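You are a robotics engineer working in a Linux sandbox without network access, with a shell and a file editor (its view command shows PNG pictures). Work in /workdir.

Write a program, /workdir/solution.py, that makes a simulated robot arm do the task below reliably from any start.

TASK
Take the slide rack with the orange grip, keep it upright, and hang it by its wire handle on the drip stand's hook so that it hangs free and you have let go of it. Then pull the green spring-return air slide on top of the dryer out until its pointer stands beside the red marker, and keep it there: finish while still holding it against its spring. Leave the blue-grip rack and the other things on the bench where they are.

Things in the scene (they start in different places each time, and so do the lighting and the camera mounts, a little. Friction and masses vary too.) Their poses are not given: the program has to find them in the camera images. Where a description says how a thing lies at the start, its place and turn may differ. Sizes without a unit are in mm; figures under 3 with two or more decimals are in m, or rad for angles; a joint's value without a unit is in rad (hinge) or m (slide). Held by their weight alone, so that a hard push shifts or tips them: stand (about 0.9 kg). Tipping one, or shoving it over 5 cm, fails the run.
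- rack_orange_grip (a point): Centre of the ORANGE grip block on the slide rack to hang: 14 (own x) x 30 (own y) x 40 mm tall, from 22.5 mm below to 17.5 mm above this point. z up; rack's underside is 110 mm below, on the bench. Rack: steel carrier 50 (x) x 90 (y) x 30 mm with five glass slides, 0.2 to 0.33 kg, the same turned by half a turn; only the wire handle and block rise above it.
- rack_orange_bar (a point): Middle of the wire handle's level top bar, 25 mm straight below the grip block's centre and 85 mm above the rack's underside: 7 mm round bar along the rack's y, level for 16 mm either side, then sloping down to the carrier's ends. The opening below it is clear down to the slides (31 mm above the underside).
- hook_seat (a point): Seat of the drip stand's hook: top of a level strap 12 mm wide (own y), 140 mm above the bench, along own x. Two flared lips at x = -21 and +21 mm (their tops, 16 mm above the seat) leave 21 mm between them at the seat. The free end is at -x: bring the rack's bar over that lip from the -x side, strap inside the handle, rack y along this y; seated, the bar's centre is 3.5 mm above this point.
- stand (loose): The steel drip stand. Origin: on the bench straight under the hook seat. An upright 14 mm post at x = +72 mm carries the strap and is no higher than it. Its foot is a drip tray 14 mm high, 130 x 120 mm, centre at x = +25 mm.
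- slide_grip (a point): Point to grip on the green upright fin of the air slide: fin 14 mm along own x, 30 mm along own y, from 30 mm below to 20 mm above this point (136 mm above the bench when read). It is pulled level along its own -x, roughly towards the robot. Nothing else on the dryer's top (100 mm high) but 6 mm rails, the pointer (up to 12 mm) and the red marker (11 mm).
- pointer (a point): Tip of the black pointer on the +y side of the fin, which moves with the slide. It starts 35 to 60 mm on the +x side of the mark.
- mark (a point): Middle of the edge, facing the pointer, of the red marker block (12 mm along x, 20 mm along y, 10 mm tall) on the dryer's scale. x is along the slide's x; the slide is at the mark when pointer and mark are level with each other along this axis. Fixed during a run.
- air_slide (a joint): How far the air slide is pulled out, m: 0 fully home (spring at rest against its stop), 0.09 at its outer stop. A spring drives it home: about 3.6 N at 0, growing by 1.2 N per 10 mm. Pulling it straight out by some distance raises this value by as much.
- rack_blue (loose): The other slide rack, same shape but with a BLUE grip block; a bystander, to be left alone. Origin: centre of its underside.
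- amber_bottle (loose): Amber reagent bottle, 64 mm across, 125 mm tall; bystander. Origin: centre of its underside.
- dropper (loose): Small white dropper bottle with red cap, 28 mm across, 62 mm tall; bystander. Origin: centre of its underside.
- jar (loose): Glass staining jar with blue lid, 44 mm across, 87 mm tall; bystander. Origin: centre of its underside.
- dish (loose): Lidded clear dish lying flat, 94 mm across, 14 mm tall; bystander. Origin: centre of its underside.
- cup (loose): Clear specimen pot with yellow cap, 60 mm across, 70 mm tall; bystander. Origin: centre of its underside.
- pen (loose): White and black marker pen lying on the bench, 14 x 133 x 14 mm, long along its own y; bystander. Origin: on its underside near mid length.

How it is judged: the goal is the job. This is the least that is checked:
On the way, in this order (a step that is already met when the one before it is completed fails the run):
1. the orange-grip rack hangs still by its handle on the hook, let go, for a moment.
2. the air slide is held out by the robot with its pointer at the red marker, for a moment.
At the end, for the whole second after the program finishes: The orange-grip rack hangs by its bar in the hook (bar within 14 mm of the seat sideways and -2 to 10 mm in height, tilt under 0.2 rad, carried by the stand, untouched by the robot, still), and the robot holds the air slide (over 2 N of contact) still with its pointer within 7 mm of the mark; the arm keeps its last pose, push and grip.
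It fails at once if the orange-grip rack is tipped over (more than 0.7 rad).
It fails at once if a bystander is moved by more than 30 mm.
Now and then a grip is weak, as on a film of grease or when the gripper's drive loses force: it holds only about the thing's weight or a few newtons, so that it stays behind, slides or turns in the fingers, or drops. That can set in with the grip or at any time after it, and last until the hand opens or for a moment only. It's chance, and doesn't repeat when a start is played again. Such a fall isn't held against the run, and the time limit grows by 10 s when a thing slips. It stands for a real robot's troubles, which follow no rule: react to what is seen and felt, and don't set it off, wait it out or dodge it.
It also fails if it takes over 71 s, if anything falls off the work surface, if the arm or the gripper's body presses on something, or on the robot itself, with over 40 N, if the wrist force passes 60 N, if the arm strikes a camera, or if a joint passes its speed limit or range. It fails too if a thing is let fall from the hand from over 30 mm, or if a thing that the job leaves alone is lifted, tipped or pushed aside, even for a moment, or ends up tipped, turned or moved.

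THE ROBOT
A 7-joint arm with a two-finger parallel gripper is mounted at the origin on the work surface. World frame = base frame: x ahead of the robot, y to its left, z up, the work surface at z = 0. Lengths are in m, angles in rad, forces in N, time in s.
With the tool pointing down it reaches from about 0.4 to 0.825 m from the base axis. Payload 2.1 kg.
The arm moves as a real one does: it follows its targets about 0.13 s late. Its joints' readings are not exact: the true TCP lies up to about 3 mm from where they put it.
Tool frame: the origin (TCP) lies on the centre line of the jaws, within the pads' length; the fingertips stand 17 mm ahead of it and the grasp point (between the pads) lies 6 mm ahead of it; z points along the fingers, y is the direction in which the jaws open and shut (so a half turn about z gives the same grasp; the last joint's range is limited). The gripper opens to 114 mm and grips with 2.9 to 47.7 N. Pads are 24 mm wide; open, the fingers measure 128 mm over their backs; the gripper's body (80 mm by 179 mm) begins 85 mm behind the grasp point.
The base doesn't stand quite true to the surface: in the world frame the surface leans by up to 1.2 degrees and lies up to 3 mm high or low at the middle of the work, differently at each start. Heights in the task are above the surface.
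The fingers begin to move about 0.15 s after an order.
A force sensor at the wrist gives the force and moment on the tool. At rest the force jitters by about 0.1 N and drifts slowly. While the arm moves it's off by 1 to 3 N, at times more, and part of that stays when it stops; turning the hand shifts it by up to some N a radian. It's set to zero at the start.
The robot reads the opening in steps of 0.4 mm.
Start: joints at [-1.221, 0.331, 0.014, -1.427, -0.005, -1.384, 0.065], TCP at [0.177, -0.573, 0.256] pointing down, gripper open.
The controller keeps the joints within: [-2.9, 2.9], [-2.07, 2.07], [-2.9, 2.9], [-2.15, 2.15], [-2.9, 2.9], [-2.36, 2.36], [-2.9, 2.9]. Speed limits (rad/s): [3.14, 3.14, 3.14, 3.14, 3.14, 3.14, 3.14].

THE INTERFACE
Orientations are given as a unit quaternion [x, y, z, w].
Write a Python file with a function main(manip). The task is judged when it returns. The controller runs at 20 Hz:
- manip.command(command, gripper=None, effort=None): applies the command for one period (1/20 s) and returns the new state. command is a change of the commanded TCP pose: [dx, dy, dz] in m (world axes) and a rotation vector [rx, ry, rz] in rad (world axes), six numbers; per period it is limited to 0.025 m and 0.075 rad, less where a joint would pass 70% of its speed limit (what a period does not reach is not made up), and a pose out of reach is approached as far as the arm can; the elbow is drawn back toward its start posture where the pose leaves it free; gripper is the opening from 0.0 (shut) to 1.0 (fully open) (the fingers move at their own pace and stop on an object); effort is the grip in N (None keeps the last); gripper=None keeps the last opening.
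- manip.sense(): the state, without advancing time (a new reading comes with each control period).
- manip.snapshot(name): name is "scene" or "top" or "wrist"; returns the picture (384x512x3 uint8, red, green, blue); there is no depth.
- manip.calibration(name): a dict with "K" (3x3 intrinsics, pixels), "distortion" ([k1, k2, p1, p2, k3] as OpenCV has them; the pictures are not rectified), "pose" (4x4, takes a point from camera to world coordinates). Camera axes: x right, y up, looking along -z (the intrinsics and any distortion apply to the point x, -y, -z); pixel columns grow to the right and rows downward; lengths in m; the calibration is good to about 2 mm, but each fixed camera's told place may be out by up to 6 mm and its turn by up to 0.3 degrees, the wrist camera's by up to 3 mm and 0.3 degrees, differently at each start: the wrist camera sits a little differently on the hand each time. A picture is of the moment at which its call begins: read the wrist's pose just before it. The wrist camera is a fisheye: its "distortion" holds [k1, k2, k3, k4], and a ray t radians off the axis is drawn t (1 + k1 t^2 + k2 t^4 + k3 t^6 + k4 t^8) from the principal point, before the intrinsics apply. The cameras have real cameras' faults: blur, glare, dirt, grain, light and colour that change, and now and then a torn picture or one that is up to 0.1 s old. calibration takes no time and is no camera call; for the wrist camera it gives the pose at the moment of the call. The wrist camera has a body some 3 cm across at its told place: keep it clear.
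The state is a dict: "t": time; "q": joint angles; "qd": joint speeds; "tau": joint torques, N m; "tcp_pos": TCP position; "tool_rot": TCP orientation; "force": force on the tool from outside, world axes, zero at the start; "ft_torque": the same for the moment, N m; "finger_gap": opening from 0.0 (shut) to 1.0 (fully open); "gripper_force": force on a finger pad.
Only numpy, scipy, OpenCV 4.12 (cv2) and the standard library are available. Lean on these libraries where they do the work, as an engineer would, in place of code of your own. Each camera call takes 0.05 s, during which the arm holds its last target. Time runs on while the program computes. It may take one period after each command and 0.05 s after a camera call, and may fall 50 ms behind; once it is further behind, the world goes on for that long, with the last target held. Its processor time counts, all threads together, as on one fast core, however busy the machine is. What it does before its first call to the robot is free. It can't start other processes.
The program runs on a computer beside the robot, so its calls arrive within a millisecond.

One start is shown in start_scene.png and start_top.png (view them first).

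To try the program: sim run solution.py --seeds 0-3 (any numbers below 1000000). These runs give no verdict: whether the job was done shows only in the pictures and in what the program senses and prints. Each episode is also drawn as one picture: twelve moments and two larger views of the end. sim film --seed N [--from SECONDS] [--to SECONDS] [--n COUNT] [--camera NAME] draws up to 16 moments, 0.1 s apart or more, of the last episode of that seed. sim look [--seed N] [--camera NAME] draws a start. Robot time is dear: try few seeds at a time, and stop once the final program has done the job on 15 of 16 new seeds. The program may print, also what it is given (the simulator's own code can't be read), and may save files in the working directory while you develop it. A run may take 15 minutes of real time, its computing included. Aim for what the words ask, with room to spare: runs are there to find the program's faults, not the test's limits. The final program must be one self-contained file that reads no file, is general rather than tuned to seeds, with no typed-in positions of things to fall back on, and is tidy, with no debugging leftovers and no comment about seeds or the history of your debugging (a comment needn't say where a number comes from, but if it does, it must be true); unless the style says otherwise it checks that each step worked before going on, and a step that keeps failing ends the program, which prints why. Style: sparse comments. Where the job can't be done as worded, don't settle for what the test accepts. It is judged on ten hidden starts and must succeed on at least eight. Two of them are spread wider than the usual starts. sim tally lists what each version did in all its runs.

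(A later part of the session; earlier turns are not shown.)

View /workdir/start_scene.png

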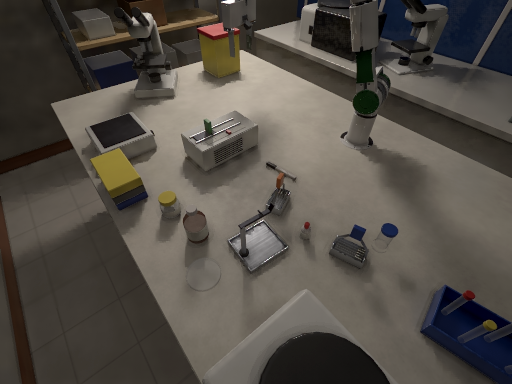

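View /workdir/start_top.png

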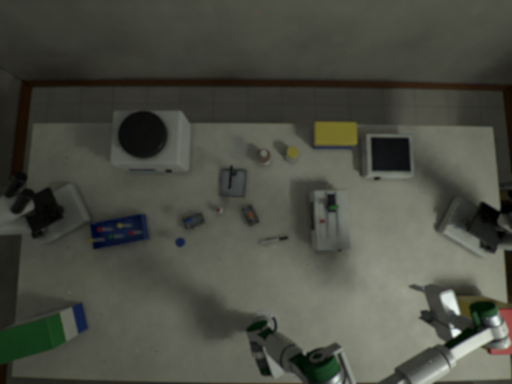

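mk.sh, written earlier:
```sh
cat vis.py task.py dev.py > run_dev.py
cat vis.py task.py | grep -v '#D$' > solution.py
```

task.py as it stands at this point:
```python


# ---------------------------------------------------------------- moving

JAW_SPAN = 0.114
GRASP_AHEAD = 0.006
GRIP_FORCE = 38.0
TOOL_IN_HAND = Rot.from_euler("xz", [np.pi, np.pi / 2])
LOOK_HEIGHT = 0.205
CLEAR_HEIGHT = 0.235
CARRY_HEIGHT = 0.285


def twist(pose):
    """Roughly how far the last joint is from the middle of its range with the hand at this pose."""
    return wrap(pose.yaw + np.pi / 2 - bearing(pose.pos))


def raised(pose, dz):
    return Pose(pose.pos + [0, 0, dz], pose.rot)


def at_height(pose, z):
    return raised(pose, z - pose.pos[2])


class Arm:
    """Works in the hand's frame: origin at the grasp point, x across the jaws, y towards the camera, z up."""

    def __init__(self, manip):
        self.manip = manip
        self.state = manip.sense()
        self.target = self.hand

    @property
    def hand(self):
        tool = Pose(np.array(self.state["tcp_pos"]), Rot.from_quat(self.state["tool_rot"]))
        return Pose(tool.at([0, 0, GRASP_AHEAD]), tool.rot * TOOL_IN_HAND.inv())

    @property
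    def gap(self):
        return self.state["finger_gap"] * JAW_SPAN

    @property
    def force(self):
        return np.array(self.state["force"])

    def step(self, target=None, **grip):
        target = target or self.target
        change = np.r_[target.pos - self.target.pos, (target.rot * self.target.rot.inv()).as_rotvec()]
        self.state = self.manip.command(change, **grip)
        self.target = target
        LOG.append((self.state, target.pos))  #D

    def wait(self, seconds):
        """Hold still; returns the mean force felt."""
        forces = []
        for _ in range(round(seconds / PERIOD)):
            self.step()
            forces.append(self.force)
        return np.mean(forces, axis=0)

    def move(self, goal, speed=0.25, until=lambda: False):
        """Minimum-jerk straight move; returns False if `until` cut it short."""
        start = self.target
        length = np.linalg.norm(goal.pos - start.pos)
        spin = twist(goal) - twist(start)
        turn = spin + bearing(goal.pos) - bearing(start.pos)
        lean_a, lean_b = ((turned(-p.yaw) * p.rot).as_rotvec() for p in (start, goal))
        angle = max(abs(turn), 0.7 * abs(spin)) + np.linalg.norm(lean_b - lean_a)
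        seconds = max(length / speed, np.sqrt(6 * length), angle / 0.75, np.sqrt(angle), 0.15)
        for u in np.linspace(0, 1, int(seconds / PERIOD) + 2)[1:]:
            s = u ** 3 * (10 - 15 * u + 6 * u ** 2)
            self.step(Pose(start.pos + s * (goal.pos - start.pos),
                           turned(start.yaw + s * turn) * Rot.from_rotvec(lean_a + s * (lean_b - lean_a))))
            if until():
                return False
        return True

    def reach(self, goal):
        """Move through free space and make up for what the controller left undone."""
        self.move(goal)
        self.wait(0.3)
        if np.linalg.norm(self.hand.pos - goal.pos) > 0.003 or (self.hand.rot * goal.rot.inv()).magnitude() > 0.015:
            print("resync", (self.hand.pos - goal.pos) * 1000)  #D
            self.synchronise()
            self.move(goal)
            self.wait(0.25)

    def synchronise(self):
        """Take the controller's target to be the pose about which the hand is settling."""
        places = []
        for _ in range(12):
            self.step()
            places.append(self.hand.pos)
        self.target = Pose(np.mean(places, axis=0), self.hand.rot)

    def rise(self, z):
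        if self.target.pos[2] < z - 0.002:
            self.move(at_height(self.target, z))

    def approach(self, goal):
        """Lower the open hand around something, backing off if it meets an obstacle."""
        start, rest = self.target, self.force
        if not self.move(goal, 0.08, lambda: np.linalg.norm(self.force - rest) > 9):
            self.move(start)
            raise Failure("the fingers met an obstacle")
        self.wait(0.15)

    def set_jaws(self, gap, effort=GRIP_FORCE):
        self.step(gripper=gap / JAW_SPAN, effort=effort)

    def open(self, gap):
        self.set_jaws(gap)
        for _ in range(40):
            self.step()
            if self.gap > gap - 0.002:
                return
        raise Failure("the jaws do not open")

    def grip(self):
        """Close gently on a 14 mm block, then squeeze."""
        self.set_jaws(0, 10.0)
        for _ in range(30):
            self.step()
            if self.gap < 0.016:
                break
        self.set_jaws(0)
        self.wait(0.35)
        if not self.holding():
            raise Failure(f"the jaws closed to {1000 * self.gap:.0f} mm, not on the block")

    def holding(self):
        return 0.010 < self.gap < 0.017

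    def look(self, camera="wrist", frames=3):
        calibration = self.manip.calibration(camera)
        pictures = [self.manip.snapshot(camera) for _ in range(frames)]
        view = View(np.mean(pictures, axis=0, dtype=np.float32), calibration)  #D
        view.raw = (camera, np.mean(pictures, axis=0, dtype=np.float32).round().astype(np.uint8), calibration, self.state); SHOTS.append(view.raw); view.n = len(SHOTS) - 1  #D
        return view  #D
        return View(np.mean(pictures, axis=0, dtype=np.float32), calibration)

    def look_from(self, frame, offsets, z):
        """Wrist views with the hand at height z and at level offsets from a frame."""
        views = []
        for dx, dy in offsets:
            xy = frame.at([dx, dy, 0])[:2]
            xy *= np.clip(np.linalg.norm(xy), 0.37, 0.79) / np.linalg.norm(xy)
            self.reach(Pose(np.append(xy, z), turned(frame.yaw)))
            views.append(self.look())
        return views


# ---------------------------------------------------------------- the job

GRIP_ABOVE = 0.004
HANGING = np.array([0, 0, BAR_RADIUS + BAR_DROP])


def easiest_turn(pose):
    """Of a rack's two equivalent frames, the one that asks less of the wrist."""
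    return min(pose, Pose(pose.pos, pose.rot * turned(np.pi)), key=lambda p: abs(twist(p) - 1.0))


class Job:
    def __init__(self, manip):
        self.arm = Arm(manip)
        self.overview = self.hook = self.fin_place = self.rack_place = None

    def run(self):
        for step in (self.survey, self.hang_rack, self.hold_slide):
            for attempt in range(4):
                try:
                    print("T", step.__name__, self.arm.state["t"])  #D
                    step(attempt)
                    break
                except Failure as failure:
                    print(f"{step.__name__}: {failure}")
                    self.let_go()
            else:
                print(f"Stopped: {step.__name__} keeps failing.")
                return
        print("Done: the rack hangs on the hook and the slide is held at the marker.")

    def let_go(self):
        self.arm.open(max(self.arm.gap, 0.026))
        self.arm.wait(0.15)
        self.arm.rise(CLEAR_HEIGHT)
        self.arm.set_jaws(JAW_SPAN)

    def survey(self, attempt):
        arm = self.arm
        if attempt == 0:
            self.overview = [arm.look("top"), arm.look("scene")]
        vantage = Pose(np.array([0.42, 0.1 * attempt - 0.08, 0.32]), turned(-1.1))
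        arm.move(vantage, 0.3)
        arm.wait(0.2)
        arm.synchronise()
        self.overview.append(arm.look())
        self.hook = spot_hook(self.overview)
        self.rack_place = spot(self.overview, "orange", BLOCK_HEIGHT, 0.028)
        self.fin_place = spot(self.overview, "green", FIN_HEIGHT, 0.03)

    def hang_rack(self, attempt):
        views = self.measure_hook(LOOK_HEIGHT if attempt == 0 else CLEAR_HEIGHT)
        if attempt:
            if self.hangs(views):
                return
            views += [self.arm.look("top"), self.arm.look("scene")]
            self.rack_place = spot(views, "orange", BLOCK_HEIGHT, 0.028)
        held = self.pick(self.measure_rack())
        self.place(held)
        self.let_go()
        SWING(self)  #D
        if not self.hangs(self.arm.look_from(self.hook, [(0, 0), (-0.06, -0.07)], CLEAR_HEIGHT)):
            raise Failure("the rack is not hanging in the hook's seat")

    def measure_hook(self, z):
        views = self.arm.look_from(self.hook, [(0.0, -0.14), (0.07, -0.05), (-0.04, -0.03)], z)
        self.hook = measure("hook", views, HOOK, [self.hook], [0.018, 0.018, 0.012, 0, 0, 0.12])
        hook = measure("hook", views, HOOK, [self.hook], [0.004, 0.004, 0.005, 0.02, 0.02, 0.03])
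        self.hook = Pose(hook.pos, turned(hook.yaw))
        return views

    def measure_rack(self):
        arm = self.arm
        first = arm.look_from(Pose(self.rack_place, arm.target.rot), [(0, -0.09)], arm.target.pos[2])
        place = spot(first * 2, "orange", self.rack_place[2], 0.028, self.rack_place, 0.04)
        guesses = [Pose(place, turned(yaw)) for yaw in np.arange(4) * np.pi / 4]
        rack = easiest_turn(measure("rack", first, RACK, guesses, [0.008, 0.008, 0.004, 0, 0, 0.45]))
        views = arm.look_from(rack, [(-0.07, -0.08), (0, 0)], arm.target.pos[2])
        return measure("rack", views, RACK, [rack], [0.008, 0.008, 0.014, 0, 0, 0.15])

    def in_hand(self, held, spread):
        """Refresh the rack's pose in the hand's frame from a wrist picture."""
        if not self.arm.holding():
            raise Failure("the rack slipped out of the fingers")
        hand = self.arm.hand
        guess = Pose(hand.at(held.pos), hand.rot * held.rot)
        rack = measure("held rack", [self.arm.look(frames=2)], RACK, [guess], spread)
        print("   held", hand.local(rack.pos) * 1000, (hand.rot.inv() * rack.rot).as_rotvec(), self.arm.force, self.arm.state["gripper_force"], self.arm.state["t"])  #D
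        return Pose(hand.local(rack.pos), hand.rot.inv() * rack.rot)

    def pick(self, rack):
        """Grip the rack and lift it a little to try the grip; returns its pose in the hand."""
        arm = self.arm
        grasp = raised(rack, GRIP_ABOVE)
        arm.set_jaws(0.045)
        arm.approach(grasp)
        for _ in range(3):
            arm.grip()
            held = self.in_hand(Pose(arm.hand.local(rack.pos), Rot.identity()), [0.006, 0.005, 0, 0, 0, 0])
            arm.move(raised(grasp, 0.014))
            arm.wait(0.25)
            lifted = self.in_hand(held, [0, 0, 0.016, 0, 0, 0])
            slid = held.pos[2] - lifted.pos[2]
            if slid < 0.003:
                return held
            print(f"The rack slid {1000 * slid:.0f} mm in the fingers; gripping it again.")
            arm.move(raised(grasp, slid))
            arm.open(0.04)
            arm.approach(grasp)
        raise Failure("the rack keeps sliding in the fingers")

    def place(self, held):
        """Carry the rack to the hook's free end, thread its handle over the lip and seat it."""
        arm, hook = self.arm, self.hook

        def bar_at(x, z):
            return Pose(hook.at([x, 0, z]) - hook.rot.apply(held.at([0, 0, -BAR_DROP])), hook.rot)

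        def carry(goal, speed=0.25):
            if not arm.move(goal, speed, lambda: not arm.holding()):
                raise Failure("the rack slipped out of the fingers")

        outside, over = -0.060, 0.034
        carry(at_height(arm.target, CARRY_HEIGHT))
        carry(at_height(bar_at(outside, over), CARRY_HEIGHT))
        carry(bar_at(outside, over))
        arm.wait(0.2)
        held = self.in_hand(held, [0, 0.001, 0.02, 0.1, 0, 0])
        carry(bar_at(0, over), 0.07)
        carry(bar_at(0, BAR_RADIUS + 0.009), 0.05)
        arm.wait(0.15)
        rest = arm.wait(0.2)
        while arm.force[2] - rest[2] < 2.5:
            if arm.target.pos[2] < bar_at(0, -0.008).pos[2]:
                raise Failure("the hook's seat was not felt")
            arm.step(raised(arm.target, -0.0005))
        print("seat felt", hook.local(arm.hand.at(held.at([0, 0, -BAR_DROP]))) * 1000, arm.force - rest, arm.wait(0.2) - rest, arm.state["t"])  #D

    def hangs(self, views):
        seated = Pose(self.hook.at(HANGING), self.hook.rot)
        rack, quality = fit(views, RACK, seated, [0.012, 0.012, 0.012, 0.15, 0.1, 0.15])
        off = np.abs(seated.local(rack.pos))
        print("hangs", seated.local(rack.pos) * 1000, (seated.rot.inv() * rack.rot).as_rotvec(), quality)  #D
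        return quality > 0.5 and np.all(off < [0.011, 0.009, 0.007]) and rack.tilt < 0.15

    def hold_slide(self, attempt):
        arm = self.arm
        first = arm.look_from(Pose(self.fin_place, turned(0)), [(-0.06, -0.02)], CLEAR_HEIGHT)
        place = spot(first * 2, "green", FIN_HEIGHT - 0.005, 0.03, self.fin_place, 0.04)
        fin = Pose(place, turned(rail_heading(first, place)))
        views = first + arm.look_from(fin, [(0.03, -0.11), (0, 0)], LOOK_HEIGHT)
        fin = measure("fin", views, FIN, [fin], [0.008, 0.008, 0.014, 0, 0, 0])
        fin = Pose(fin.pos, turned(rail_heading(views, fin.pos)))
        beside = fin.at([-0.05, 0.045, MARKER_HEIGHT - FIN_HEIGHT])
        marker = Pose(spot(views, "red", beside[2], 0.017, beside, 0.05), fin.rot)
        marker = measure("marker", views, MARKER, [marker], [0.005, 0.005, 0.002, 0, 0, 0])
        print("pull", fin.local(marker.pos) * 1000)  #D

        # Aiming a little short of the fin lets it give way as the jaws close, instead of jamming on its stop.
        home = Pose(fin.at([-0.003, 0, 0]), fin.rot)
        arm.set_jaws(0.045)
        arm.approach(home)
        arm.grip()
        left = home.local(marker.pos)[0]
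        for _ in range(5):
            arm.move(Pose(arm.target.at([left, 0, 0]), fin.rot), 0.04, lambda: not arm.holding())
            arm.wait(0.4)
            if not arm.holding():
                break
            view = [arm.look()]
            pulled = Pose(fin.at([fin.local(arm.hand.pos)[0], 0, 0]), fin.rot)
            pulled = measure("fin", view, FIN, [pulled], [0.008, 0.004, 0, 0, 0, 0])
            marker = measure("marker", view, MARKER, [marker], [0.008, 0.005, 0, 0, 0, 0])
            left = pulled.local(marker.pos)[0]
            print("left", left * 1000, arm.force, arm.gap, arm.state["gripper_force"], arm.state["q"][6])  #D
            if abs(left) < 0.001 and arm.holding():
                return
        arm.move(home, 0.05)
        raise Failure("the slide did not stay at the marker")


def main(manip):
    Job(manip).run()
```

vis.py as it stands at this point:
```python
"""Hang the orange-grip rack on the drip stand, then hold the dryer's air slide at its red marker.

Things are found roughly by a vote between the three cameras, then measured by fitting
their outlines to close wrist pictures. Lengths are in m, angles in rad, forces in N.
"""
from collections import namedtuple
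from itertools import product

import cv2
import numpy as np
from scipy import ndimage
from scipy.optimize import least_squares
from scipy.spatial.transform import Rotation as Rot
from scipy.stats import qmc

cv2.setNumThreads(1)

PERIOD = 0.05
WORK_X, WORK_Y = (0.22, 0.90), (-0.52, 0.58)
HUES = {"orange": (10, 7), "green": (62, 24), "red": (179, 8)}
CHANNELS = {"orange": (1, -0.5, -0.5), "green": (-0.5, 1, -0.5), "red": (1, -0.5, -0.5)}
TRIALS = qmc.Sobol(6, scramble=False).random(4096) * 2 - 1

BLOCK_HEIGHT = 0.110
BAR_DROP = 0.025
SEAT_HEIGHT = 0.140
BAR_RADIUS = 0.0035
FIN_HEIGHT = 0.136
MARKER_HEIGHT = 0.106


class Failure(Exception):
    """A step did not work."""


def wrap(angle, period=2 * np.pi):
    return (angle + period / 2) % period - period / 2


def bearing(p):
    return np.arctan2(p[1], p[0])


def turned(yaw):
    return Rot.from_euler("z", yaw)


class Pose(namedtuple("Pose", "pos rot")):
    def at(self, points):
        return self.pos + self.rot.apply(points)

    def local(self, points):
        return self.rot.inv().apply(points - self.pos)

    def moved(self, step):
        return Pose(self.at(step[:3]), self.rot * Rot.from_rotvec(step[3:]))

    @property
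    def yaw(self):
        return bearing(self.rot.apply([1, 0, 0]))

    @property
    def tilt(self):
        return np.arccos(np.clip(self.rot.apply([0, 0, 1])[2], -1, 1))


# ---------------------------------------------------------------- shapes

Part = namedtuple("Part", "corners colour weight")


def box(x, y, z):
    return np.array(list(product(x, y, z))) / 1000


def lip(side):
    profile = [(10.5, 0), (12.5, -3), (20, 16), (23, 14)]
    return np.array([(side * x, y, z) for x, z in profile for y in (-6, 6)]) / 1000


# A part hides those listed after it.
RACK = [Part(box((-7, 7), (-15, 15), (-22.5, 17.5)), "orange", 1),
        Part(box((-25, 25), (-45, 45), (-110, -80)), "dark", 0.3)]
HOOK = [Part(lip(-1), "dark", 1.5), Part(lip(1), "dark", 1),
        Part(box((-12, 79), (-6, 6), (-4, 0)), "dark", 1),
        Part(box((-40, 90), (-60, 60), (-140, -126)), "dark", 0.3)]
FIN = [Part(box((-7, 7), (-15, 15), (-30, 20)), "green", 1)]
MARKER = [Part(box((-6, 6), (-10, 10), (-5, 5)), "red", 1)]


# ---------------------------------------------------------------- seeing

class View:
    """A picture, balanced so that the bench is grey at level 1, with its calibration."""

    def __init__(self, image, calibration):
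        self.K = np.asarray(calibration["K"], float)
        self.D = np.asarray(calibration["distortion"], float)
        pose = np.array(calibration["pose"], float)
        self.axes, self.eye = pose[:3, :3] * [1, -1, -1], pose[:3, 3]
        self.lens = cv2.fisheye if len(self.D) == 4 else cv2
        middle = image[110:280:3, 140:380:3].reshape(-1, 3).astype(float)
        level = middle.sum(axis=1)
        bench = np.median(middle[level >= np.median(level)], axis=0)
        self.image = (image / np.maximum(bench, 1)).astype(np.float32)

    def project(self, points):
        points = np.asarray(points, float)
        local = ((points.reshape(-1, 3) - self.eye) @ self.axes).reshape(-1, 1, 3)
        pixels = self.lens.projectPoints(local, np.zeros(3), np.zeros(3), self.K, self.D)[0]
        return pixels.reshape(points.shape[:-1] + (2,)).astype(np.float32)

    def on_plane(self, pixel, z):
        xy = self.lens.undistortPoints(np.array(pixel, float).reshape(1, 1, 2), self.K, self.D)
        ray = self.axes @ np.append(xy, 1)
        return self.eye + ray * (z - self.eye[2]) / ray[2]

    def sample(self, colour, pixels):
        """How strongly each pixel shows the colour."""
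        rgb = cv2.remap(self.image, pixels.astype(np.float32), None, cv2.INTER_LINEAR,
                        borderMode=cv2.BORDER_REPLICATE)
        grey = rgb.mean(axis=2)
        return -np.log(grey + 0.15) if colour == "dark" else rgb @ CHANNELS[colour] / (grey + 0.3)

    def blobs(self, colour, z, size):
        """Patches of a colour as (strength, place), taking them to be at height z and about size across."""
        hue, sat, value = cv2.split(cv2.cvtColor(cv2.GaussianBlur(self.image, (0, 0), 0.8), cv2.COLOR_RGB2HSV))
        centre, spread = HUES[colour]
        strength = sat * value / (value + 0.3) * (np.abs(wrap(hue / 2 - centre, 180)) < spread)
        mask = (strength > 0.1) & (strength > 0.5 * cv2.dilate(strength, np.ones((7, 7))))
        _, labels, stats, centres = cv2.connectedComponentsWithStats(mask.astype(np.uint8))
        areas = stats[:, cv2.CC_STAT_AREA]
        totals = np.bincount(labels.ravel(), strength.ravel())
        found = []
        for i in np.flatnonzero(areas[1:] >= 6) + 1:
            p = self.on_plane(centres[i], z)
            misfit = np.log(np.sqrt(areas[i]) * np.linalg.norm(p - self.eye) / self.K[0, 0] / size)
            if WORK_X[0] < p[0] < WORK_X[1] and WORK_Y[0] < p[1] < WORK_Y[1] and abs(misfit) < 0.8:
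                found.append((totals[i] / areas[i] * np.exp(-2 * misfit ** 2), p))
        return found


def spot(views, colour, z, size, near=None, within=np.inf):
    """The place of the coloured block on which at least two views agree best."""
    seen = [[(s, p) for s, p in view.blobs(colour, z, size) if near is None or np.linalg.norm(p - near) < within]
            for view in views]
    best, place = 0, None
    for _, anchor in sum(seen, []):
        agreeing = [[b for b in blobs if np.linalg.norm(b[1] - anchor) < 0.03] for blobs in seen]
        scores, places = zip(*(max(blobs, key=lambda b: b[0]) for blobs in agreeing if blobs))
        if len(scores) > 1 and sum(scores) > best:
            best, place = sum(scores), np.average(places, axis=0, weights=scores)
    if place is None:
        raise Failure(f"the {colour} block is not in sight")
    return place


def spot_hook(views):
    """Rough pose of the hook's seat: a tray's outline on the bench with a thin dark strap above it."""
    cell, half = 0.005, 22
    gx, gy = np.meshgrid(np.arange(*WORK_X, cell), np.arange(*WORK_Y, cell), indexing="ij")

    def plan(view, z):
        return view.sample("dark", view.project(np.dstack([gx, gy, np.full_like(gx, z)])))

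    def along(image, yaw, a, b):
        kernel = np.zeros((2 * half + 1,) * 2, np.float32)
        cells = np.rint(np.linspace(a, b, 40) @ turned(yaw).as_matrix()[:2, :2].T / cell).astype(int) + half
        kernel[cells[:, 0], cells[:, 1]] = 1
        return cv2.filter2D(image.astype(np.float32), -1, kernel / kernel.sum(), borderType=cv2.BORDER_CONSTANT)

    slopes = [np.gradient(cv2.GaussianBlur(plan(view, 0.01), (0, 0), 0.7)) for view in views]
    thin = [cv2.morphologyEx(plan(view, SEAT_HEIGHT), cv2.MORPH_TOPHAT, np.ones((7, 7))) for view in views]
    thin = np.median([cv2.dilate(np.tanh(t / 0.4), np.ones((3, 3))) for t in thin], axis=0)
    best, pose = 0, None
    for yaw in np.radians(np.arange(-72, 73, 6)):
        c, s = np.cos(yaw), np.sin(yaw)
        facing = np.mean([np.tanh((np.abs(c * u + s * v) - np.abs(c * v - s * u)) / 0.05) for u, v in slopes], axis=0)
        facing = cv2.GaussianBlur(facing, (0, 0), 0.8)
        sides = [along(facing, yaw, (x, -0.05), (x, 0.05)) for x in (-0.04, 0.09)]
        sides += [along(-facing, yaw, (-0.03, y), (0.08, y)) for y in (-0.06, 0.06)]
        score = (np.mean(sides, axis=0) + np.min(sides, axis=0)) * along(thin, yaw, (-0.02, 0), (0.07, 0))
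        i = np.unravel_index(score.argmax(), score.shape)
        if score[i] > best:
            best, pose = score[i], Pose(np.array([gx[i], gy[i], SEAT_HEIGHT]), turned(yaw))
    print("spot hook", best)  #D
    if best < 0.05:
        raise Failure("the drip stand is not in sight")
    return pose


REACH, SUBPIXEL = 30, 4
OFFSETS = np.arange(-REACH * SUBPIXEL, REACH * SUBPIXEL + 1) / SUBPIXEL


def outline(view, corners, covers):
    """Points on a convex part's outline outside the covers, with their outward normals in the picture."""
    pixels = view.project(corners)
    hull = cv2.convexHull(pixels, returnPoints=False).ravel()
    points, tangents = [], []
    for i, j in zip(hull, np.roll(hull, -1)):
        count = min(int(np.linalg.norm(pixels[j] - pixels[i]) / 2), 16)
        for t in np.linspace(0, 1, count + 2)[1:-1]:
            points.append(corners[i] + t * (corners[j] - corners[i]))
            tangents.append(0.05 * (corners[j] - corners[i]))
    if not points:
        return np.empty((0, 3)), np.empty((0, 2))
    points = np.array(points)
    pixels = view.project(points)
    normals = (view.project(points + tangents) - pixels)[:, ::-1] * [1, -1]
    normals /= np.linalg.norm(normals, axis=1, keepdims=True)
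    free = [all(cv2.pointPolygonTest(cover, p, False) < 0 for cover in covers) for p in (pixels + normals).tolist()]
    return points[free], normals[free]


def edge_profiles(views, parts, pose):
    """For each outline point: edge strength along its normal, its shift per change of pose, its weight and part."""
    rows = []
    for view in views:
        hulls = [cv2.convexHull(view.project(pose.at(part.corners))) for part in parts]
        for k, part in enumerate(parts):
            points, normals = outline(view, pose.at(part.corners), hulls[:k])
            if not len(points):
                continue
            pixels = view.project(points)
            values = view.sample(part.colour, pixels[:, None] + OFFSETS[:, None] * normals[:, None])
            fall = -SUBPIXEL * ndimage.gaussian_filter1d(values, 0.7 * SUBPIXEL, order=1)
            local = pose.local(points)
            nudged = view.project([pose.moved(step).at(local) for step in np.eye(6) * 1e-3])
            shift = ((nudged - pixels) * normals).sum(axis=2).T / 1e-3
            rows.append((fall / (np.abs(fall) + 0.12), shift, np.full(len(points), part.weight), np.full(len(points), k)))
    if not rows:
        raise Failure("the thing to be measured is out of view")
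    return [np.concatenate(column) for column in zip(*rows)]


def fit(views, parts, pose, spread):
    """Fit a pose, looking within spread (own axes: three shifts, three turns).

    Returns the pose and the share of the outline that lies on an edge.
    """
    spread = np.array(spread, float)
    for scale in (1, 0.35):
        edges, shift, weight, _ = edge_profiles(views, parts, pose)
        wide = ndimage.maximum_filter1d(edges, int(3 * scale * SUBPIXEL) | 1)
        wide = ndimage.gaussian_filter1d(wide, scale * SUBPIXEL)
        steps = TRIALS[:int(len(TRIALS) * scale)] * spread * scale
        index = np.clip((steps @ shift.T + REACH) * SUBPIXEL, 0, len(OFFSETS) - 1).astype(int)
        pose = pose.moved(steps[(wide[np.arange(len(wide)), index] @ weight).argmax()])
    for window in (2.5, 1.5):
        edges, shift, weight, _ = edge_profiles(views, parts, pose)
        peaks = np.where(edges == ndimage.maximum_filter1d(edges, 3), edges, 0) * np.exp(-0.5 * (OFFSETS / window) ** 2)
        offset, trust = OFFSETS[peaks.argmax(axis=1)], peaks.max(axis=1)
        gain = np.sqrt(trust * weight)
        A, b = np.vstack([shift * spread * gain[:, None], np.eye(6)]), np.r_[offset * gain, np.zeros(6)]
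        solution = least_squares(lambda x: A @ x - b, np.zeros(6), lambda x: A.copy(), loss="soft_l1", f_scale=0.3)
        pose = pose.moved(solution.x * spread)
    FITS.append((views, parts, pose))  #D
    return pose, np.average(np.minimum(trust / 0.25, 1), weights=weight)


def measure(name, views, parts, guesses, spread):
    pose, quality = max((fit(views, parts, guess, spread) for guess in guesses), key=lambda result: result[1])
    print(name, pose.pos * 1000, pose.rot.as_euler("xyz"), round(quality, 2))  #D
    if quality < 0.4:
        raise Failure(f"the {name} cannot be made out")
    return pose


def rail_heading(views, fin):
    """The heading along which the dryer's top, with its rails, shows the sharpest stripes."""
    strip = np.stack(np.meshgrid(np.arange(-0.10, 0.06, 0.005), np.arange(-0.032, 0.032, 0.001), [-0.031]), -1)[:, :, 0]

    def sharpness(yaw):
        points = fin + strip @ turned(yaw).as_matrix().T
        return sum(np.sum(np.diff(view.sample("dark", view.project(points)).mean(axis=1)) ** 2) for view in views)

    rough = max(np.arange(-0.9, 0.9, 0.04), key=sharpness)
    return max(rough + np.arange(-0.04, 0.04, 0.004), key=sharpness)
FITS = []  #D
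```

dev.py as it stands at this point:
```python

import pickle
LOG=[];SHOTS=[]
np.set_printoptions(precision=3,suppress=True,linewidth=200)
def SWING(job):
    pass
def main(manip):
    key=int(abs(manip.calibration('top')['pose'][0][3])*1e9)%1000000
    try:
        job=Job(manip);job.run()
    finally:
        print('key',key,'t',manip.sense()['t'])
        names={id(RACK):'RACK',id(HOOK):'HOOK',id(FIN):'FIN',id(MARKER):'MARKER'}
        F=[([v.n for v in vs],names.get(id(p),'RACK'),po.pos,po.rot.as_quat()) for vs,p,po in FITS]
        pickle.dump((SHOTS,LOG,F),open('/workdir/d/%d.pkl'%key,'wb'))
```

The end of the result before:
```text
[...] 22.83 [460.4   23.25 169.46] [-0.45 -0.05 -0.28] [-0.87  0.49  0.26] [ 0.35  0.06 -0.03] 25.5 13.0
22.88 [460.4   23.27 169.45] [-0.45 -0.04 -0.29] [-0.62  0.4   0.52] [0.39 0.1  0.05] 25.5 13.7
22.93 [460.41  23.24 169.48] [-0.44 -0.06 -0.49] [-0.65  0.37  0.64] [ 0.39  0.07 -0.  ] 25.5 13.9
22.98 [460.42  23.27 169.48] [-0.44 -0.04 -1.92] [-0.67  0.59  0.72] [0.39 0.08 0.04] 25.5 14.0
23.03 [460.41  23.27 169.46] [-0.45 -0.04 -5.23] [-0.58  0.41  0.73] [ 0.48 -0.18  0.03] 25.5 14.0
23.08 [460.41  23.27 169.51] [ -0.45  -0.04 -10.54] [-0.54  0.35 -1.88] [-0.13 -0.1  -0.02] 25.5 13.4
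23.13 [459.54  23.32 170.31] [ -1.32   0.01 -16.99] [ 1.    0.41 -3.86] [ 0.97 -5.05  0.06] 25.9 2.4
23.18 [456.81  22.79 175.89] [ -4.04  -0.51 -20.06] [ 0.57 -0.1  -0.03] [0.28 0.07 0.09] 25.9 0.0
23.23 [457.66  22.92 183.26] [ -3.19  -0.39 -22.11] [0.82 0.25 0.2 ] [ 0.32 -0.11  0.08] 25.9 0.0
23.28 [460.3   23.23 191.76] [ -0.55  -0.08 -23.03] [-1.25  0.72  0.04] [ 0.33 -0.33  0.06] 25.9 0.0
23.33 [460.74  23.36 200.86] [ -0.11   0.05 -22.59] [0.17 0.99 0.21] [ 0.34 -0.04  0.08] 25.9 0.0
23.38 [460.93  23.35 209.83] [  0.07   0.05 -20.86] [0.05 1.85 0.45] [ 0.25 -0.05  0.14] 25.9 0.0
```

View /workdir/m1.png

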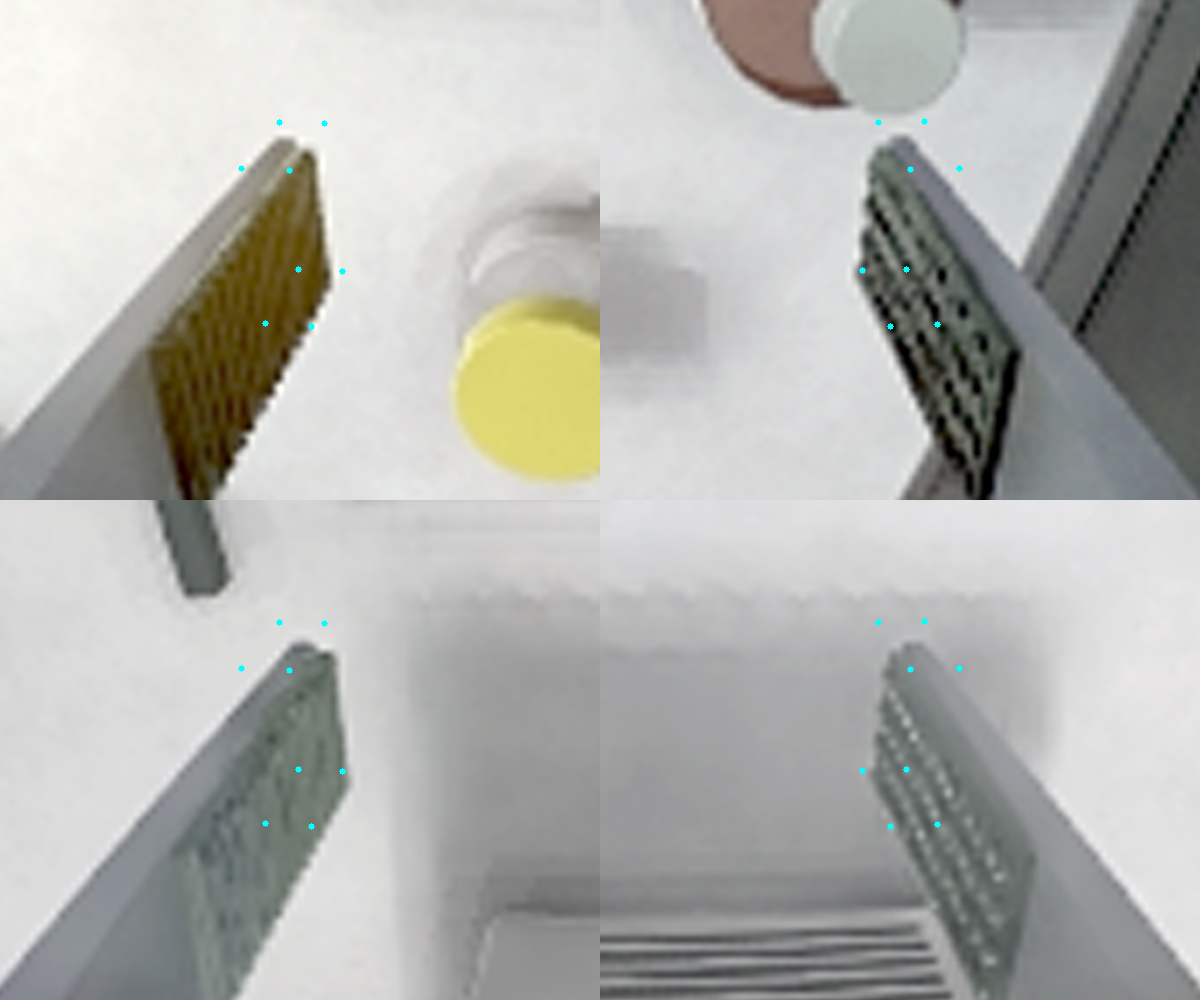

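```bash
cd /workdir; python3 - <<'E'
s=open('task.py').read()
a=s.index('# ---------------------------------------------------------------- the job')
s=s[:a]+'''# ---------------------------------------------------------------- the job

GRIP_ABOVE = 0.007
HANGING = np.array([0, 0, BAR_RADIUS + BAR_DROP])
BAR_OUTSIDE = -0.058
BAR_OVER_LIP = 0.034
BAR_CARRIED = 0.115


def easiest_turn(pose):
    """Of a rack's two equivalent frames, the one that asks less of the wrist."""
    return min(pose, Pose(pose.pos, pose.rot * turned(np.pi)), key=lambda p: abs(twist(p) - 1.0))


class Job:
    def __init__(self, manip):
        self.arm = Arm(manip)
        self.overview = [self.arm.look("top"), self.arm.look("scene")]
        self.hook = self.fin_place = self.rack_place = None
        self.held = None  # the rack's pose in the hand's frame

    def run(self):
        for step in (self.survey, self.hang_rack, self.hold_slide):
            for attempt in range(4):
                try:
                    print("T", step.__name__, self.arm.state["t"])  #D
                    step(attempt)
                    break
                except Failure as failure:
                    print(f"{step.__name__}: {failure}")
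                    self.let_go()
            else:
                raise Failure(f"{step.__name__} keeps failing")

    def let_go(self):
        """Ease the jaws apart, so that a hung rack does not swing, and spread them only above the hook's lips."""
        arm = self.arm
        if arm.holding():
            for gap in np.linspace(0.014, 0.020, 12):
                arm.set_jaws(gap, 8.0)
            arm.wait(0.2)
            arm.move(raised(arm.target, 0.006), 0.012)
            arm.open(0.036)
        arm.rise(CLEAR_HEIGHT)
        arm.set_jaws(JAW_SPAN)

    def survey(self, attempt):
        arm = self.arm
        vantage = Pose(np.array([0.42, 0.1 * attempt - 0.08, 0.32]), turned(-1.1))
        arm.move(vantage, 0.3)
        arm.wait(0.2)
        arm.synchronise()
        self.overview.append(arm.look())
        self.hook = spot_hook(self.overview)
        self.rack_place = spot(self.overview, "orange", BLOCK_HEIGHT)
        self.fin_place = spot(self.overview, "green", FIN_HEIGHT)

    def hang_rack(self, attempt):
        arm = self.arm
        rack = None
        if self.held is None or np.linalg.norm((self.rack_place - self.hook.pos)[:2]) < 0.15:
            views = self.measure_hook(CLEAR_HEIGHT if attempt else LOOK_HEIGHT)
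            rack = self.held and self.rack_on_hook(views)
        if rack is None:
            if attempt:
                self.refind_rack()
            self.pick(self.measure_rack(may_lean=attempt > 0))
            self.thread()
        elif self.seated(rack):
            return
        else:
            arm.reach(at_height(rack, CLEAR_HEIGHT))
            self.pick(rack)
        self.seat()
        self.let_go()
        SWING(self)  #D
        rack = self.rack_on_hook(arm.look_from(self.hook, [(0, 0), (-0.05, -0.09)], CLEAR_HEIGHT))
        if rack is None or not self.seated(rack):
            raise Failure("the rack is not hanging in the hook's seat")

    def measure_hook(self, z):
        views = self.arm.look_from(self.hook, [(0.0, -0.14), (0.07, -0.05), (-0.04, -0.03)], z)
        rough, _ = fit(views, HOOK, self.hook, [0.018, 0.018, 0.012, 0, 0, 0.12])
        hook = measure("hook", views, HOOK, [rough], [0.004, 0.004, 0.005, 0.015, 0.015, 0.03])
        self.hook = Pose(hook.pos, turned(hook.yaw))
        return views

    def refind_rack(self):
        arm = self.arm
        views = arm.look_from(Pose(self.rack_place, arm.target.rot), [(0.04, -0.08), (-0.04, -0.12)], arm.target.pos[2])
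        self.rack_place = spot(views + [arm.look("top"), arm.look("scene")], "orange", BLOCK_HEIGHT)

    def measure_rack(self, may_lean):
        arm = self.arm
        first = arm.look_from(Pose(self.rack_place, arm.target.rot), [(0, -0.09)], LOOK_HEIGHT)
        place = spot(first, "orange", BLOCK_HEIGHT, near=self.rack_place)
        guesses = [Pose(place, turned(yaw)) for yaw in np.arange(4) * np.pi / 4]
        rack = easiest_turn(measure("rack", first, RACK, guesses, [0.008, 0.008, 0.002, 0, 0, 0.45]))
        views = arm.look_from(rack, [(-0.07, -0.08), (0, 0)], LOOK_HEIGHT)
        rack = measure("rack", views, RACK, [rack], [0.008, 0.008, 0.016, 0, 0, 0.15])
        if may_lean:
            leaning = measure("rack", views, RACK, [rack], [0.005, 0.005, 0.005, 0.3, 0.4, 0.1])
            if leaning.tilt > 0.1:
                return leaning
        return rack

    def track_held(self, spread):
        """Refresh the rack's pose in the hand from a wrist picture; returns how far it has slid down."""
        if not self.arm.holding():
            raise Failure("the rack slipped out of the fingers")
        hand, before = self.arm.hand, self.held
        guess = Pose(hand.at(before.pos), hand.rot * before.rot)
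        rack = measure("held rack", [self.arm.look(frames=2)], BLOCK, [guess], spread)
        self.held = Pose(hand.local(rack.pos), hand.rot.inv() * rack.rot)
        print("   held", self.held.pos * 1000, self.arm.force, round(self.arm.state["gripper_force"], 1), self.arm.state["t"])  #D
        return before.pos[2] - self.held.pos[2]

    def slid(self):
        return self.track_held([0, 0, 0.02, 0, 0, 0])

    def pick(self, rack):
        """Grip the rack and try the grip with a short lift."""
        arm = self.arm
        grasp = Pose(rack.at([0, 0, GRIP_ABOVE]), rack.rot)
        arm.set_jaws(0.036)
        if rack.tilt > 0.1:
            arm.reach(Pose(grasp.at([0, 0, 0.06]), grasp.rot))
        arm.approach(grasp)
        for _ in range(3):
            arm.grip()
            self.held = Pose(arm.hand.local(rack.pos), Rot.identity())
            self.track_held([0.006, 0.005, 0, 0, 0, 0])
            arm.move(raised(grasp, 0.012))
            arm.wait(0.25)
            slid = self.slid()
            if slid < 0.003 and arm.squeezing():
                return
            print(f"The grip is weak (the rack slid {1000 * slid:.0f} mm); gripping again.")
            arm.move(raised(grasp, np.clip(slid, 0, 0.012)))
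            arm.open(0.036)
            arm.approach(grasp)
        raise Failure("the rack keeps sliding in the fingers")

    def bar_at(self, x, z):
        """The hand's pose that puts the rack's bar at x, z in the hook's frame."""
        return Pose(self.hook.at(np.array([x, 0, z]) - self.held.at([0, 0, -BAR_DROP])), self.hook.rot)

    def carry(self, goal, speed=0.25):
        arm, rest = self.arm, self.arm.force
        start = arm.target
        arrived = arm.move(goal, speed, lambda: not arm.holding() or np.linalg.norm(arm.force - rest) > 12)
        if not arrived and arm.holding():
            arm.move(start, speed)
        self.rack_place = np.append(arm.target.pos[:2], BLOCK_HEIGHT)
        if not arm.holding():
            raise Failure("the rack slipped out of the fingers")
        if not arrived:
            raise Failure("the rack met an obstacle")

    def thread(self):
        """Carry the rack to the hook's free end and bring its bar over the lip."""
        arm = self.arm
        outside = self.bar_at(BAR_OUTSIDE, BAR_CARRIED)
        if np.linalg.norm((outside.pos - arm.target.pos)[:2]) < 0.05:
            self.carry(at_height(outside, arm.target.pos[2] + 0.02))  # out from under the hook first
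        else:
            self.carry(at_height(arm.target, outside.pos[2]))
            self.carry(outside)
        self.carry(self.bar_at(BAR_OUTSIDE, BAR_OVER_LIP))
        arm.wait(0.15)
        if self.slid() > 0.003:
            print("The rack slid in the fingers; allowing for it.")
            self.carry(self.bar_at(BAR_OUTSIDE, BAR_OVER_LIP), 0.03)
        self.carry(self.bar_at(0, BAR_OVER_LIP), 0.07)

    def seat(self):
        arm = self.arm
        self.slid()
        self.carry(self.bar_at(0, BAR_RADIUS + 0.008), 0.05)
        if not arm.set_down(self.bar_at(0, -0.006).pos[2], 0.01):
            if self.slid() < 0.003:
                raise Failure("the hook's seat was not felt")
        print("seat felt", self.hook.local(arm.hand.at(self.held.at([0, 0, -BAR_DROP]))) * 1000, arm.state["t"])  #D

    def rack_on_hook(self, views):
        guess = Pose(self.hook.at(HANGING), self.hook.rot)
        rough, _ = fit(views, BLOCK, guess, [0.015, 0.02, 0.012, 0, 0, 0])
        rack, quality = fit(views, BLOCK, rough, [0.003, 0.003, 0.003, 0.1, 0.05, 0.2])
        print("hangs", guess.local(rack.pos) * 1000, (guess.rot.inv() * rack.rot).as_rotvec(), round(quality, 2))  #D
        return rack if quality > 0.6 else None

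    def seated(self, rack):
        off = self.hook.local(rack.at([0, 0, -BAR_DROP])) - [0, 0, BAR_RADIUS]
        return np.all(np.abs(off) < [0.010, 0.009, 0.007]) and rack.tilt < 0.15

    def measure_slide(self):
        arm = self.arm
        first = arm.look_from(Pose(self.fin_place, turned(0)), [(-0.06, -0.02)], CLEAR_HEIGHT)
        place = spot(first, "green", FIN_HEIGHT - 0.005, near=self.fin_place)
        fin = Pose(place, turned(rail_heading(first, place)))
        views = first + arm.look_from(fin, [(0.03, -0.11), (0, 0)], LOOK_HEIGHT)
        fin = measure("fin", views, FIN, [fin], [0.008, 0.008, 0.014, 0, 0, 0])
        fin = Pose(fin.pos, turned(rail_heading(views, fin.pos)))
        scale = fin.at(SCALE_FROM_FIN)
        marker = Pose(spot(views, "red", scale[2], near=scale), fin.rot)
        return fin, measure("marker", views, MARKER, [marker], [0.005, 0.005, 0.002, 0, 0, 0])

    def hold_slide(self, attempt):
        """Pull until the fin, whose middle the pointer is in line with, is level with the marker."""
        arm = self.arm
        fin, marker = self.measure_slide()
        print("pull", fin.local(marker.pos) * 1000)  #D
        # Aiming a little short lets the fin give way as the jaws close, instead of jamming on its stop.
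        home = Pose(fin.at([-0.003, 0, 0]), fin.rot)
        arm.set_jaws(0.045)
        arm.approach(home)
        arm.grip()
        left = home.local(marker.pos)[0]
        try:
            for _ in range(5):
                arm.move(Pose(arm.target.at([left, 0, 0]), fin.rot), 0.04, lambda: not arm.squeezing())
                arm.wait(0.4)
                view = [arm.look()]
                arm.step()
                if not arm.squeezing():
                    raise Failure("the grip on the slide gave way")
                pulled = Pose(fin.at([fin.local(arm.hand.pos)[0], 0, 0]), fin.rot)
                pulled = measure("held fin", view, FIN, [pulled], [0.008, 0.004, 0, 0, 0, 0])
                marker = measure("marker", view, MARKER, [marker], [0.008, 0.005, 0, 0, 0, 0])
                left = pulled.local(marker.pos)[0]
                print("left", round(left * 1000, 1), arm.force, arm.state["q"][6].round(2))  #D
                arm.step()
                if abs(left) < 0.0012 and arm.squeezing():
                    return
            raise Failure("the slide does not come to rest at the marker")
        except Failure:
            arm.move(home, 0.05)
            raise


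def main(manip):
    try:
        Job(manip).run()
        print("Done: the rack hangs on the hook and the slide is held at the marker.")
    except Failure as failure:
        print(f"Stopped: {failure}.")
'''
s=s.replace("CARRY_HEIGHT = 0.285\n","")
s=s.replace('''    def set_jaws(''','''    def set_down(self, lowest, speed):
        """Lower until the load is felt to rest on something, then ease off; False if nothing is felt."""
        self.wait(0.15)
        rest = self.wait(0.2)
        while self.target.pos[2] > lowest:
            self.step(raised(self.target, -speed * PERIOD))
            if self.force[2] - rest[2] > 2.5 and self.wait(0.1)[2] - rest[2] > 2.5:
                self.step(at_height(self.target, self.hand.pos[2] - 0.0003))
                self.wait(0.15)
                return True
        return False

    def set_jaws(''')
s=s.replace('''    def look(self''','''    def squeezing(self):
        return self.holding() and self.state["gripper_force"] > GRIP_FORCE / 2

    def look(self''')
open('task.py','w').write(s)
v=open('vis.py').read()
v=v.replace('''HUES = {"orange": (10, 7), "green": (62, 24), "red": (179, 8)}
''','''HUES = {"orange": (20, 14), "green": (124, 48), "red": (358, 16)}  # degrees: middle, half width
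SIZES = {"orange": 0.028, "green": 0.030, "red": 0.017}
''').replace("wrap(hue / 2 - centre, 180)","wrap(hue - centre, 360)")
v=v.replace("def blobs(self, colour, z, size):","def blobs(self, colour, z):").replace("taking them to be at height z and about size across.","taking them to be blocks at height z.").replace("/ size)","/ SIZES[colour])")
v=v.replace('''def spot(views, colour, z, size, near=None, within=np.inf):
    """The place of the coloured block on which at least two views agree best."""''','''def spot(views, colour, z, near=None):
    """The place of the coloured block that the views agree on best."""''').replace("view.blobs(colour, z, size)","view.blobs(colour, z)").replace("< within]","< 0.05]").replace("len(scores) > 1 and","len(scores) >= min(len(views), 2) and")
v=v.replace("MARKER_HEIGHT = 0.106","SCALE_FROM_FIN = (-0.048, 0.045, -0.030)")
v=v.replace('''RACK = [Part(box((-7, 7), (-15, 15), (-22.5, 17.5)), "orange", 1),
        Part(''','''BLOCK = [Part(box((-7, 7), (-15, 15), (-22.5, 17.5)), "orange", 1)]
RACK = BLOCK + [Part(''')
open('vis.py','w').write(v)
d=open('dev.py').read()
d=d.replace("    pass\n","""    a=job.arm;a.wait(.3);xs=[]
    for i in range(14):
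        cal=a.manip.calibration('wrist');im=a.manip.snapshot('wrist');xs.append((im,cal))
    job.sw=xs
""").replace("        print('key'","""        xs=[]
        for im,cal in getattr(job,'sw',[]):
            try: xs.append(job.hook.local(spot([View(im,cal)],'orange',job.hook.pos[2]+.028,job.hook.at(HANGING)))[0]*1000)
            except Failure: pass
        print('swing',np.round(xs,1))
        print('key'""").replace("id(HOOK):'HOOK'","id(HOOK):'HOOK',id(BLOCK):'BLOCK'")
open('dev.py','w').write(d)
E
sh mk.sh; sim run run_dev.py --seeds 1,109,116,123
```

```text
seed 1: ran (38.83 s, 0.63 s of it while the program computed)
  peaks (forces smoothed over 0.04 s; joint_speed as a share of its limit): {'wrist_N': 10.48, 'joint_speed': 0.39}
  printed:
    T survey 0.0
    spot hook 0.7443874
    T hang_rack 3.45
    hook [671.228  70.457 135.454] [0.022 0.007 0.231] 0.95
    rack [529.34  367.174 110.324] [0.    0.    0.833] 1.0
    rack [531.639 367.686 104.565] [0.    0.    0.872] 0.99
    held rack [531.936 365.38  104.565] [0.001 0.001 0.875] 0.99
       held [-1.805 -2.02  -6.489] [-1.492  1.522  0.536] 37.9 15.4583
    held rack [532.252 365.383 115.42 ] [0.001 0.002 0.877] 0.99
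       held [-1.805 -2.02  -6.78 ] [-2.067  0.841 -2.117] 37.9 16.1083
    held rack [615.452  58.937 195.932] [ 0.    -0.     0.238] 1.0
       held [-1.805 -2.02  -6.179] [-0.797  1.679 -1.842] 37.9 19.4583
    held rack [670.881  70.852 194.   ] [-0.    -0.004  0.236] 1.0
       held [-1.805 -2.02  -6.181] [-1.141  2.356 -2.137] 37.9 20.4083
    seat felt [1.171 0.274 0.434] 22.9583
    hangs [1.158 2.534 0.694] [-0.045  0.045 -0.004] 1.0
    T hold_slide 28.0583
    fin [ 543.494 -310.609  132.566] [ 0.     0.    -0.032] 0.98
    marker [ 498.336 -263.714  106.296] [ 0.     0.    -0.028] 1.0
    pull [-46.452  45.612 -26.27 ]
    held fin [ 501.133 -312.133  132.566] [ 0.     0.    -0.028] 0.59
    marker [ 498.606 -263.379  106.296] [ 0.     0.    -0.028] 1.0
    left -3.9 [ 7.845 -1.898  0.679] -2.04
    held fin [ 497.683 -311.942  132.566] [ 0.     0.    -0.028] 0.58
    marker [ 498.572 -263.422  106.296] [ 0.     0.    -0.028] 1.0
    left -0.5 [ 8.602 -2.43   0.711] -2.05
    swing [-0.7 -0.6 -0.8 -1.  -1.4 -1.6 -1.6 -1.7 -1.8 -1.8 -1.7 -1.6 -1.4 -1.4]
    key 538663 t 37.4583
seed 109: ran (42.12 s, 0.57 s of it while the program computed)
  peaks (forces smoothed over 0.04 s; joint_speed as a share of its limit): {'wrist_N': 10.67, 'joint_speed': 0.54}
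  printed:
    T survey 0.0
    spot hook 0.9382444
    T hang_rack 3.45
    resync [ 0.579 -3.419  0.302]
    hook [661.729 102.993 142.077] [ 0.015  0.007 -0.08 ] 0.98
    resync [0.963 3.113 0.003]
    rack [530.856 111.219 106.423] [0.   0.   1.75] 0.97
    rack [528.387 108.642 107.109] [ 0.     0.    -1.381] 0.98
    held rack [527.457 105.526 107.106] [-0.     0.001 -1.383] 1.0
       held [ 3.425 -1.258 -6.806] [-0.032 -0.265  1.083] 38.0 17.3167
    held rack [526.556 104.615 116.964] [-0.003  0.    -1.382] 1.0
       held [ 3.425 -1.258 -7.445] [ 0.66  -0.959 -1.931] 38.0 17.9667
    held rack [604.444 107.803 201.61 ] [ 0.    -0.001 -0.08 ] 1.0
       held [ 3.425 -1.258 -7.784] [ 0.888 -0.785 -2.114] 38.0 21.6667
    held rack [659.329 103.182 199.957] [-0.001 -0.    -0.081] 1.0
       held [ 3.425 -1.258 -7.882] [ 1.135 -0.992 -2.233] 38.0 22.6167
    seat felt [-0.401  0.014 -2.135] 25.3667
    resync [ 1.574  2.945 -0.448]
    hangs [-0.524  2.259 -3.497] [-0.037 -0.024 -0.001] 1.0
    T hold_slide 31.4167
    fin [ 573.483 -325.726  143.069] [0.    0.    0.004] 0.95
    marker [ 527.413 -281.701  113.101] [0.    0.    0.008] 1.0
    pull [-45.716  44.392 -29.968]
    held fin [ 536.119 -326.047  143.069] [0.    0.    0.008] 0.93
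    marker [ 527.357 -282.499  113.101] [0.    0.    0.008] 1.0
    left -8.4 [ 9.628 -4.981  0.678] -2.07
    held fin [ 528.5   -326.032  143.069] [0.    0.    0.008] 0.94
    marker [ 527.504 -282.707  113.101] [0.    0.    0.008] 1.0
    left -0.6 [10.349 -5.342 -0.163] -2.07
    swing [-0.8 -0.8 -0.8 -0.9 -0.9 -0.9 -0.9 -0.9 -0.9 -0.9 -0.9 -0.9 -0.9 -0.9]
    key 779877 t 40.8167
seed 116: ran (38.67 s, 0.52 s of it while the program computed)
  peaks (forces smoothed over 0.04 s; joint_speed as a share of its limit): {'wrist_N': 12.89, 'joint_speed': 0.37}
  printed:
    T survey 0.0
    spot hook 1.1593611
    T hang_rack 3.45
    hook [503.991 108.493 140.014] [ 0.038 -0.034  0.23 ] 0.98
    rack [452.641 410.686  99.883] [0.    0.    0.227] 0.98
    rack [453.55  409.987 105.519] [0.    0.    0.209] 0.97
    held rack [452.352 407.065 105.522] [-0.001  0.001  0.208] 1.0
       held [-1.35  -2.164 -6.569] [-1.233 -0.048  1.287] 37.9 15.1
    held rack [452.419 407.568 116.169] [-0.001  0.002  0.209] 1.0
       held [-1.35  -2.164 -6.986] [-1.561  0.169 -2.151] 37.9 15.75
    held rack [448.111  96.731 200.429] [ 0.    -0.004  0.234] 1.0
       held [-1.35  -2.164 -6.857] [-1.658  0.109 -2.07 ] 37.9 19.1
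    held rack [502.623 108.104 198.536] [-0.    -0.002  0.23 ] 1.0
       held [-1.35  -2.164 -7.084] [-1.641  0.427 -2.938] 37.9 20.05
    seat felt [ 0.07   0.1   -2.438] 22.8
    hangs [ 0.601  3.066 -2.844] [-0.033 -0.003 -0.008] 1.0
    T hold_slide 27.85
    fin [ 560.214 -285.997  132.797] [0.    0.    0.024] 0.93
    marker [ 506.854 -242.676  103.909] [0.    0.    0.028] 1.0
    pull [-52.126  44.797 -28.887]
    held fin [ 511.663 -287.666  132.797] [0.    0.    0.028] 0.93
    marker [ 507.329 -242.668  103.909] [0.    0.    0.028] 1.0
    left -3.1 [ 8.484 -4.757 -5.49 ] -2.06
    held fin [ 508.663 -287.716  132.797] [0.    0.    0.028] 0.92
    marker [ 507.306 -243.101  103.909] [0.    0.    0.028] 1.0
    left -0.1 [ 8.794 -4.762 -5.62 ] -2.06
    swing [0.  0.2 0.1 0.1 0.  0.  0.1 0.1 0.  0.1 0.  0.1 0.  0.1]
    key 20791 t 37.3
seed 123: ran (41.6 s, 0.85 s of it while the program computed)
  peaks (forces smoothed over 0.04 s; joint_speed as a share of its limit): {'wrist_N': 9.1, 'joint_speed': 0.62}
  printed:
    T survey 0.0
    spot hook 0.23584972
    survey: the green block is not in sight
    T survey 3.8917
    spot hook 0.4587672
    T hang_rack 5.4917
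    hook [487.327 -75.07  141.705] [-0.02  -0.013 -0.14 ] 0.99
    rack [408.778 111.968 109.358] [0.    0.    1.665] 0.97
    rack [408.28  111.953 107.761] [ 0.     0.    -1.492] 0.97
    held rack [404.98  111.423 107.757] [ 0.001 -0.    -1.495] 1.0
       held [ 0.309 -3.918 -7.238] [-0.364 -0.651  3.243] 37.8 17.3417
    held rack [404.783 111.378 118.54 ] [-0.001 -0.001 -1.492] 1.0
       held [ 0.309 -3.918 -7.674] [-0.877 -0.617 -2.996] 37.8 17.9917
    held rack [431.542 -65.51  202.802] [ 0.001 -0.001 -0.135] 1.0
       held [ 0.309 -3.918 -7.119] [-0.036 -1.084 -2.506] 37.8 21.7917
    held rack [487.163 -74.742 201.915] [ 0.001 -0.003 -0.14 ] 1.0
       held [ 0.309 -3.918 -6.098] [ 0.17  -0.922 -2.324] 37.8 22.7417
    seat felt [ 1.524  0.128 -2.141] 25.5417
    resync [1.923 2.525 0.499]
    hangs [ 1.35   3.362 -1.644] [-0.028  0.005  0.005] 1.0
    T hold_slide 31.6417
    fin [ 530.113 -275.063  135.456] [ 0.   0.  -0.1] 0.96
    marker [ 495.315 -226.297  107.046] [ 0.   0.  -0.1] 1.0
    pull [-39.493  45.049 -28.41 ]
    held fin [ 494.23  -271.028  135.456] [ 0.   0.  -0.1] 0.97
    marker [ 495.26  -225.895  107.046] [ 0.   0.  -0.1] 1.0
    left -3.5 [ 7.744 -5.62   0.119] -1.92
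    held fin [ 491.121 -270.72   135.456] [ 0.   0.  -0.1] 0.96
    marker [ 495.157 -225.857  107.046] [ 0.   0.  -0.1] 1.0
    left -0.5 [ 8.118 -5.466 -0.258] -1.92
    swing [1.4 1.6 1.6 1.6 1.6 1.5 1.5 1.5 1.5 1.5 1.5 1.6 1.5 1.6]
    key 28145 t 40.3
seed 1 drawn, picture: /workdir/pics/film_10_1.png
seed 109 drawn, picture: /workdir/pics/film_10_109.png
seed 116 drawn, picture: /workdir/pics/film_10_116.png
seed 123 drawn, picture: /workdir/pics/film_10_123.png
4 run
```

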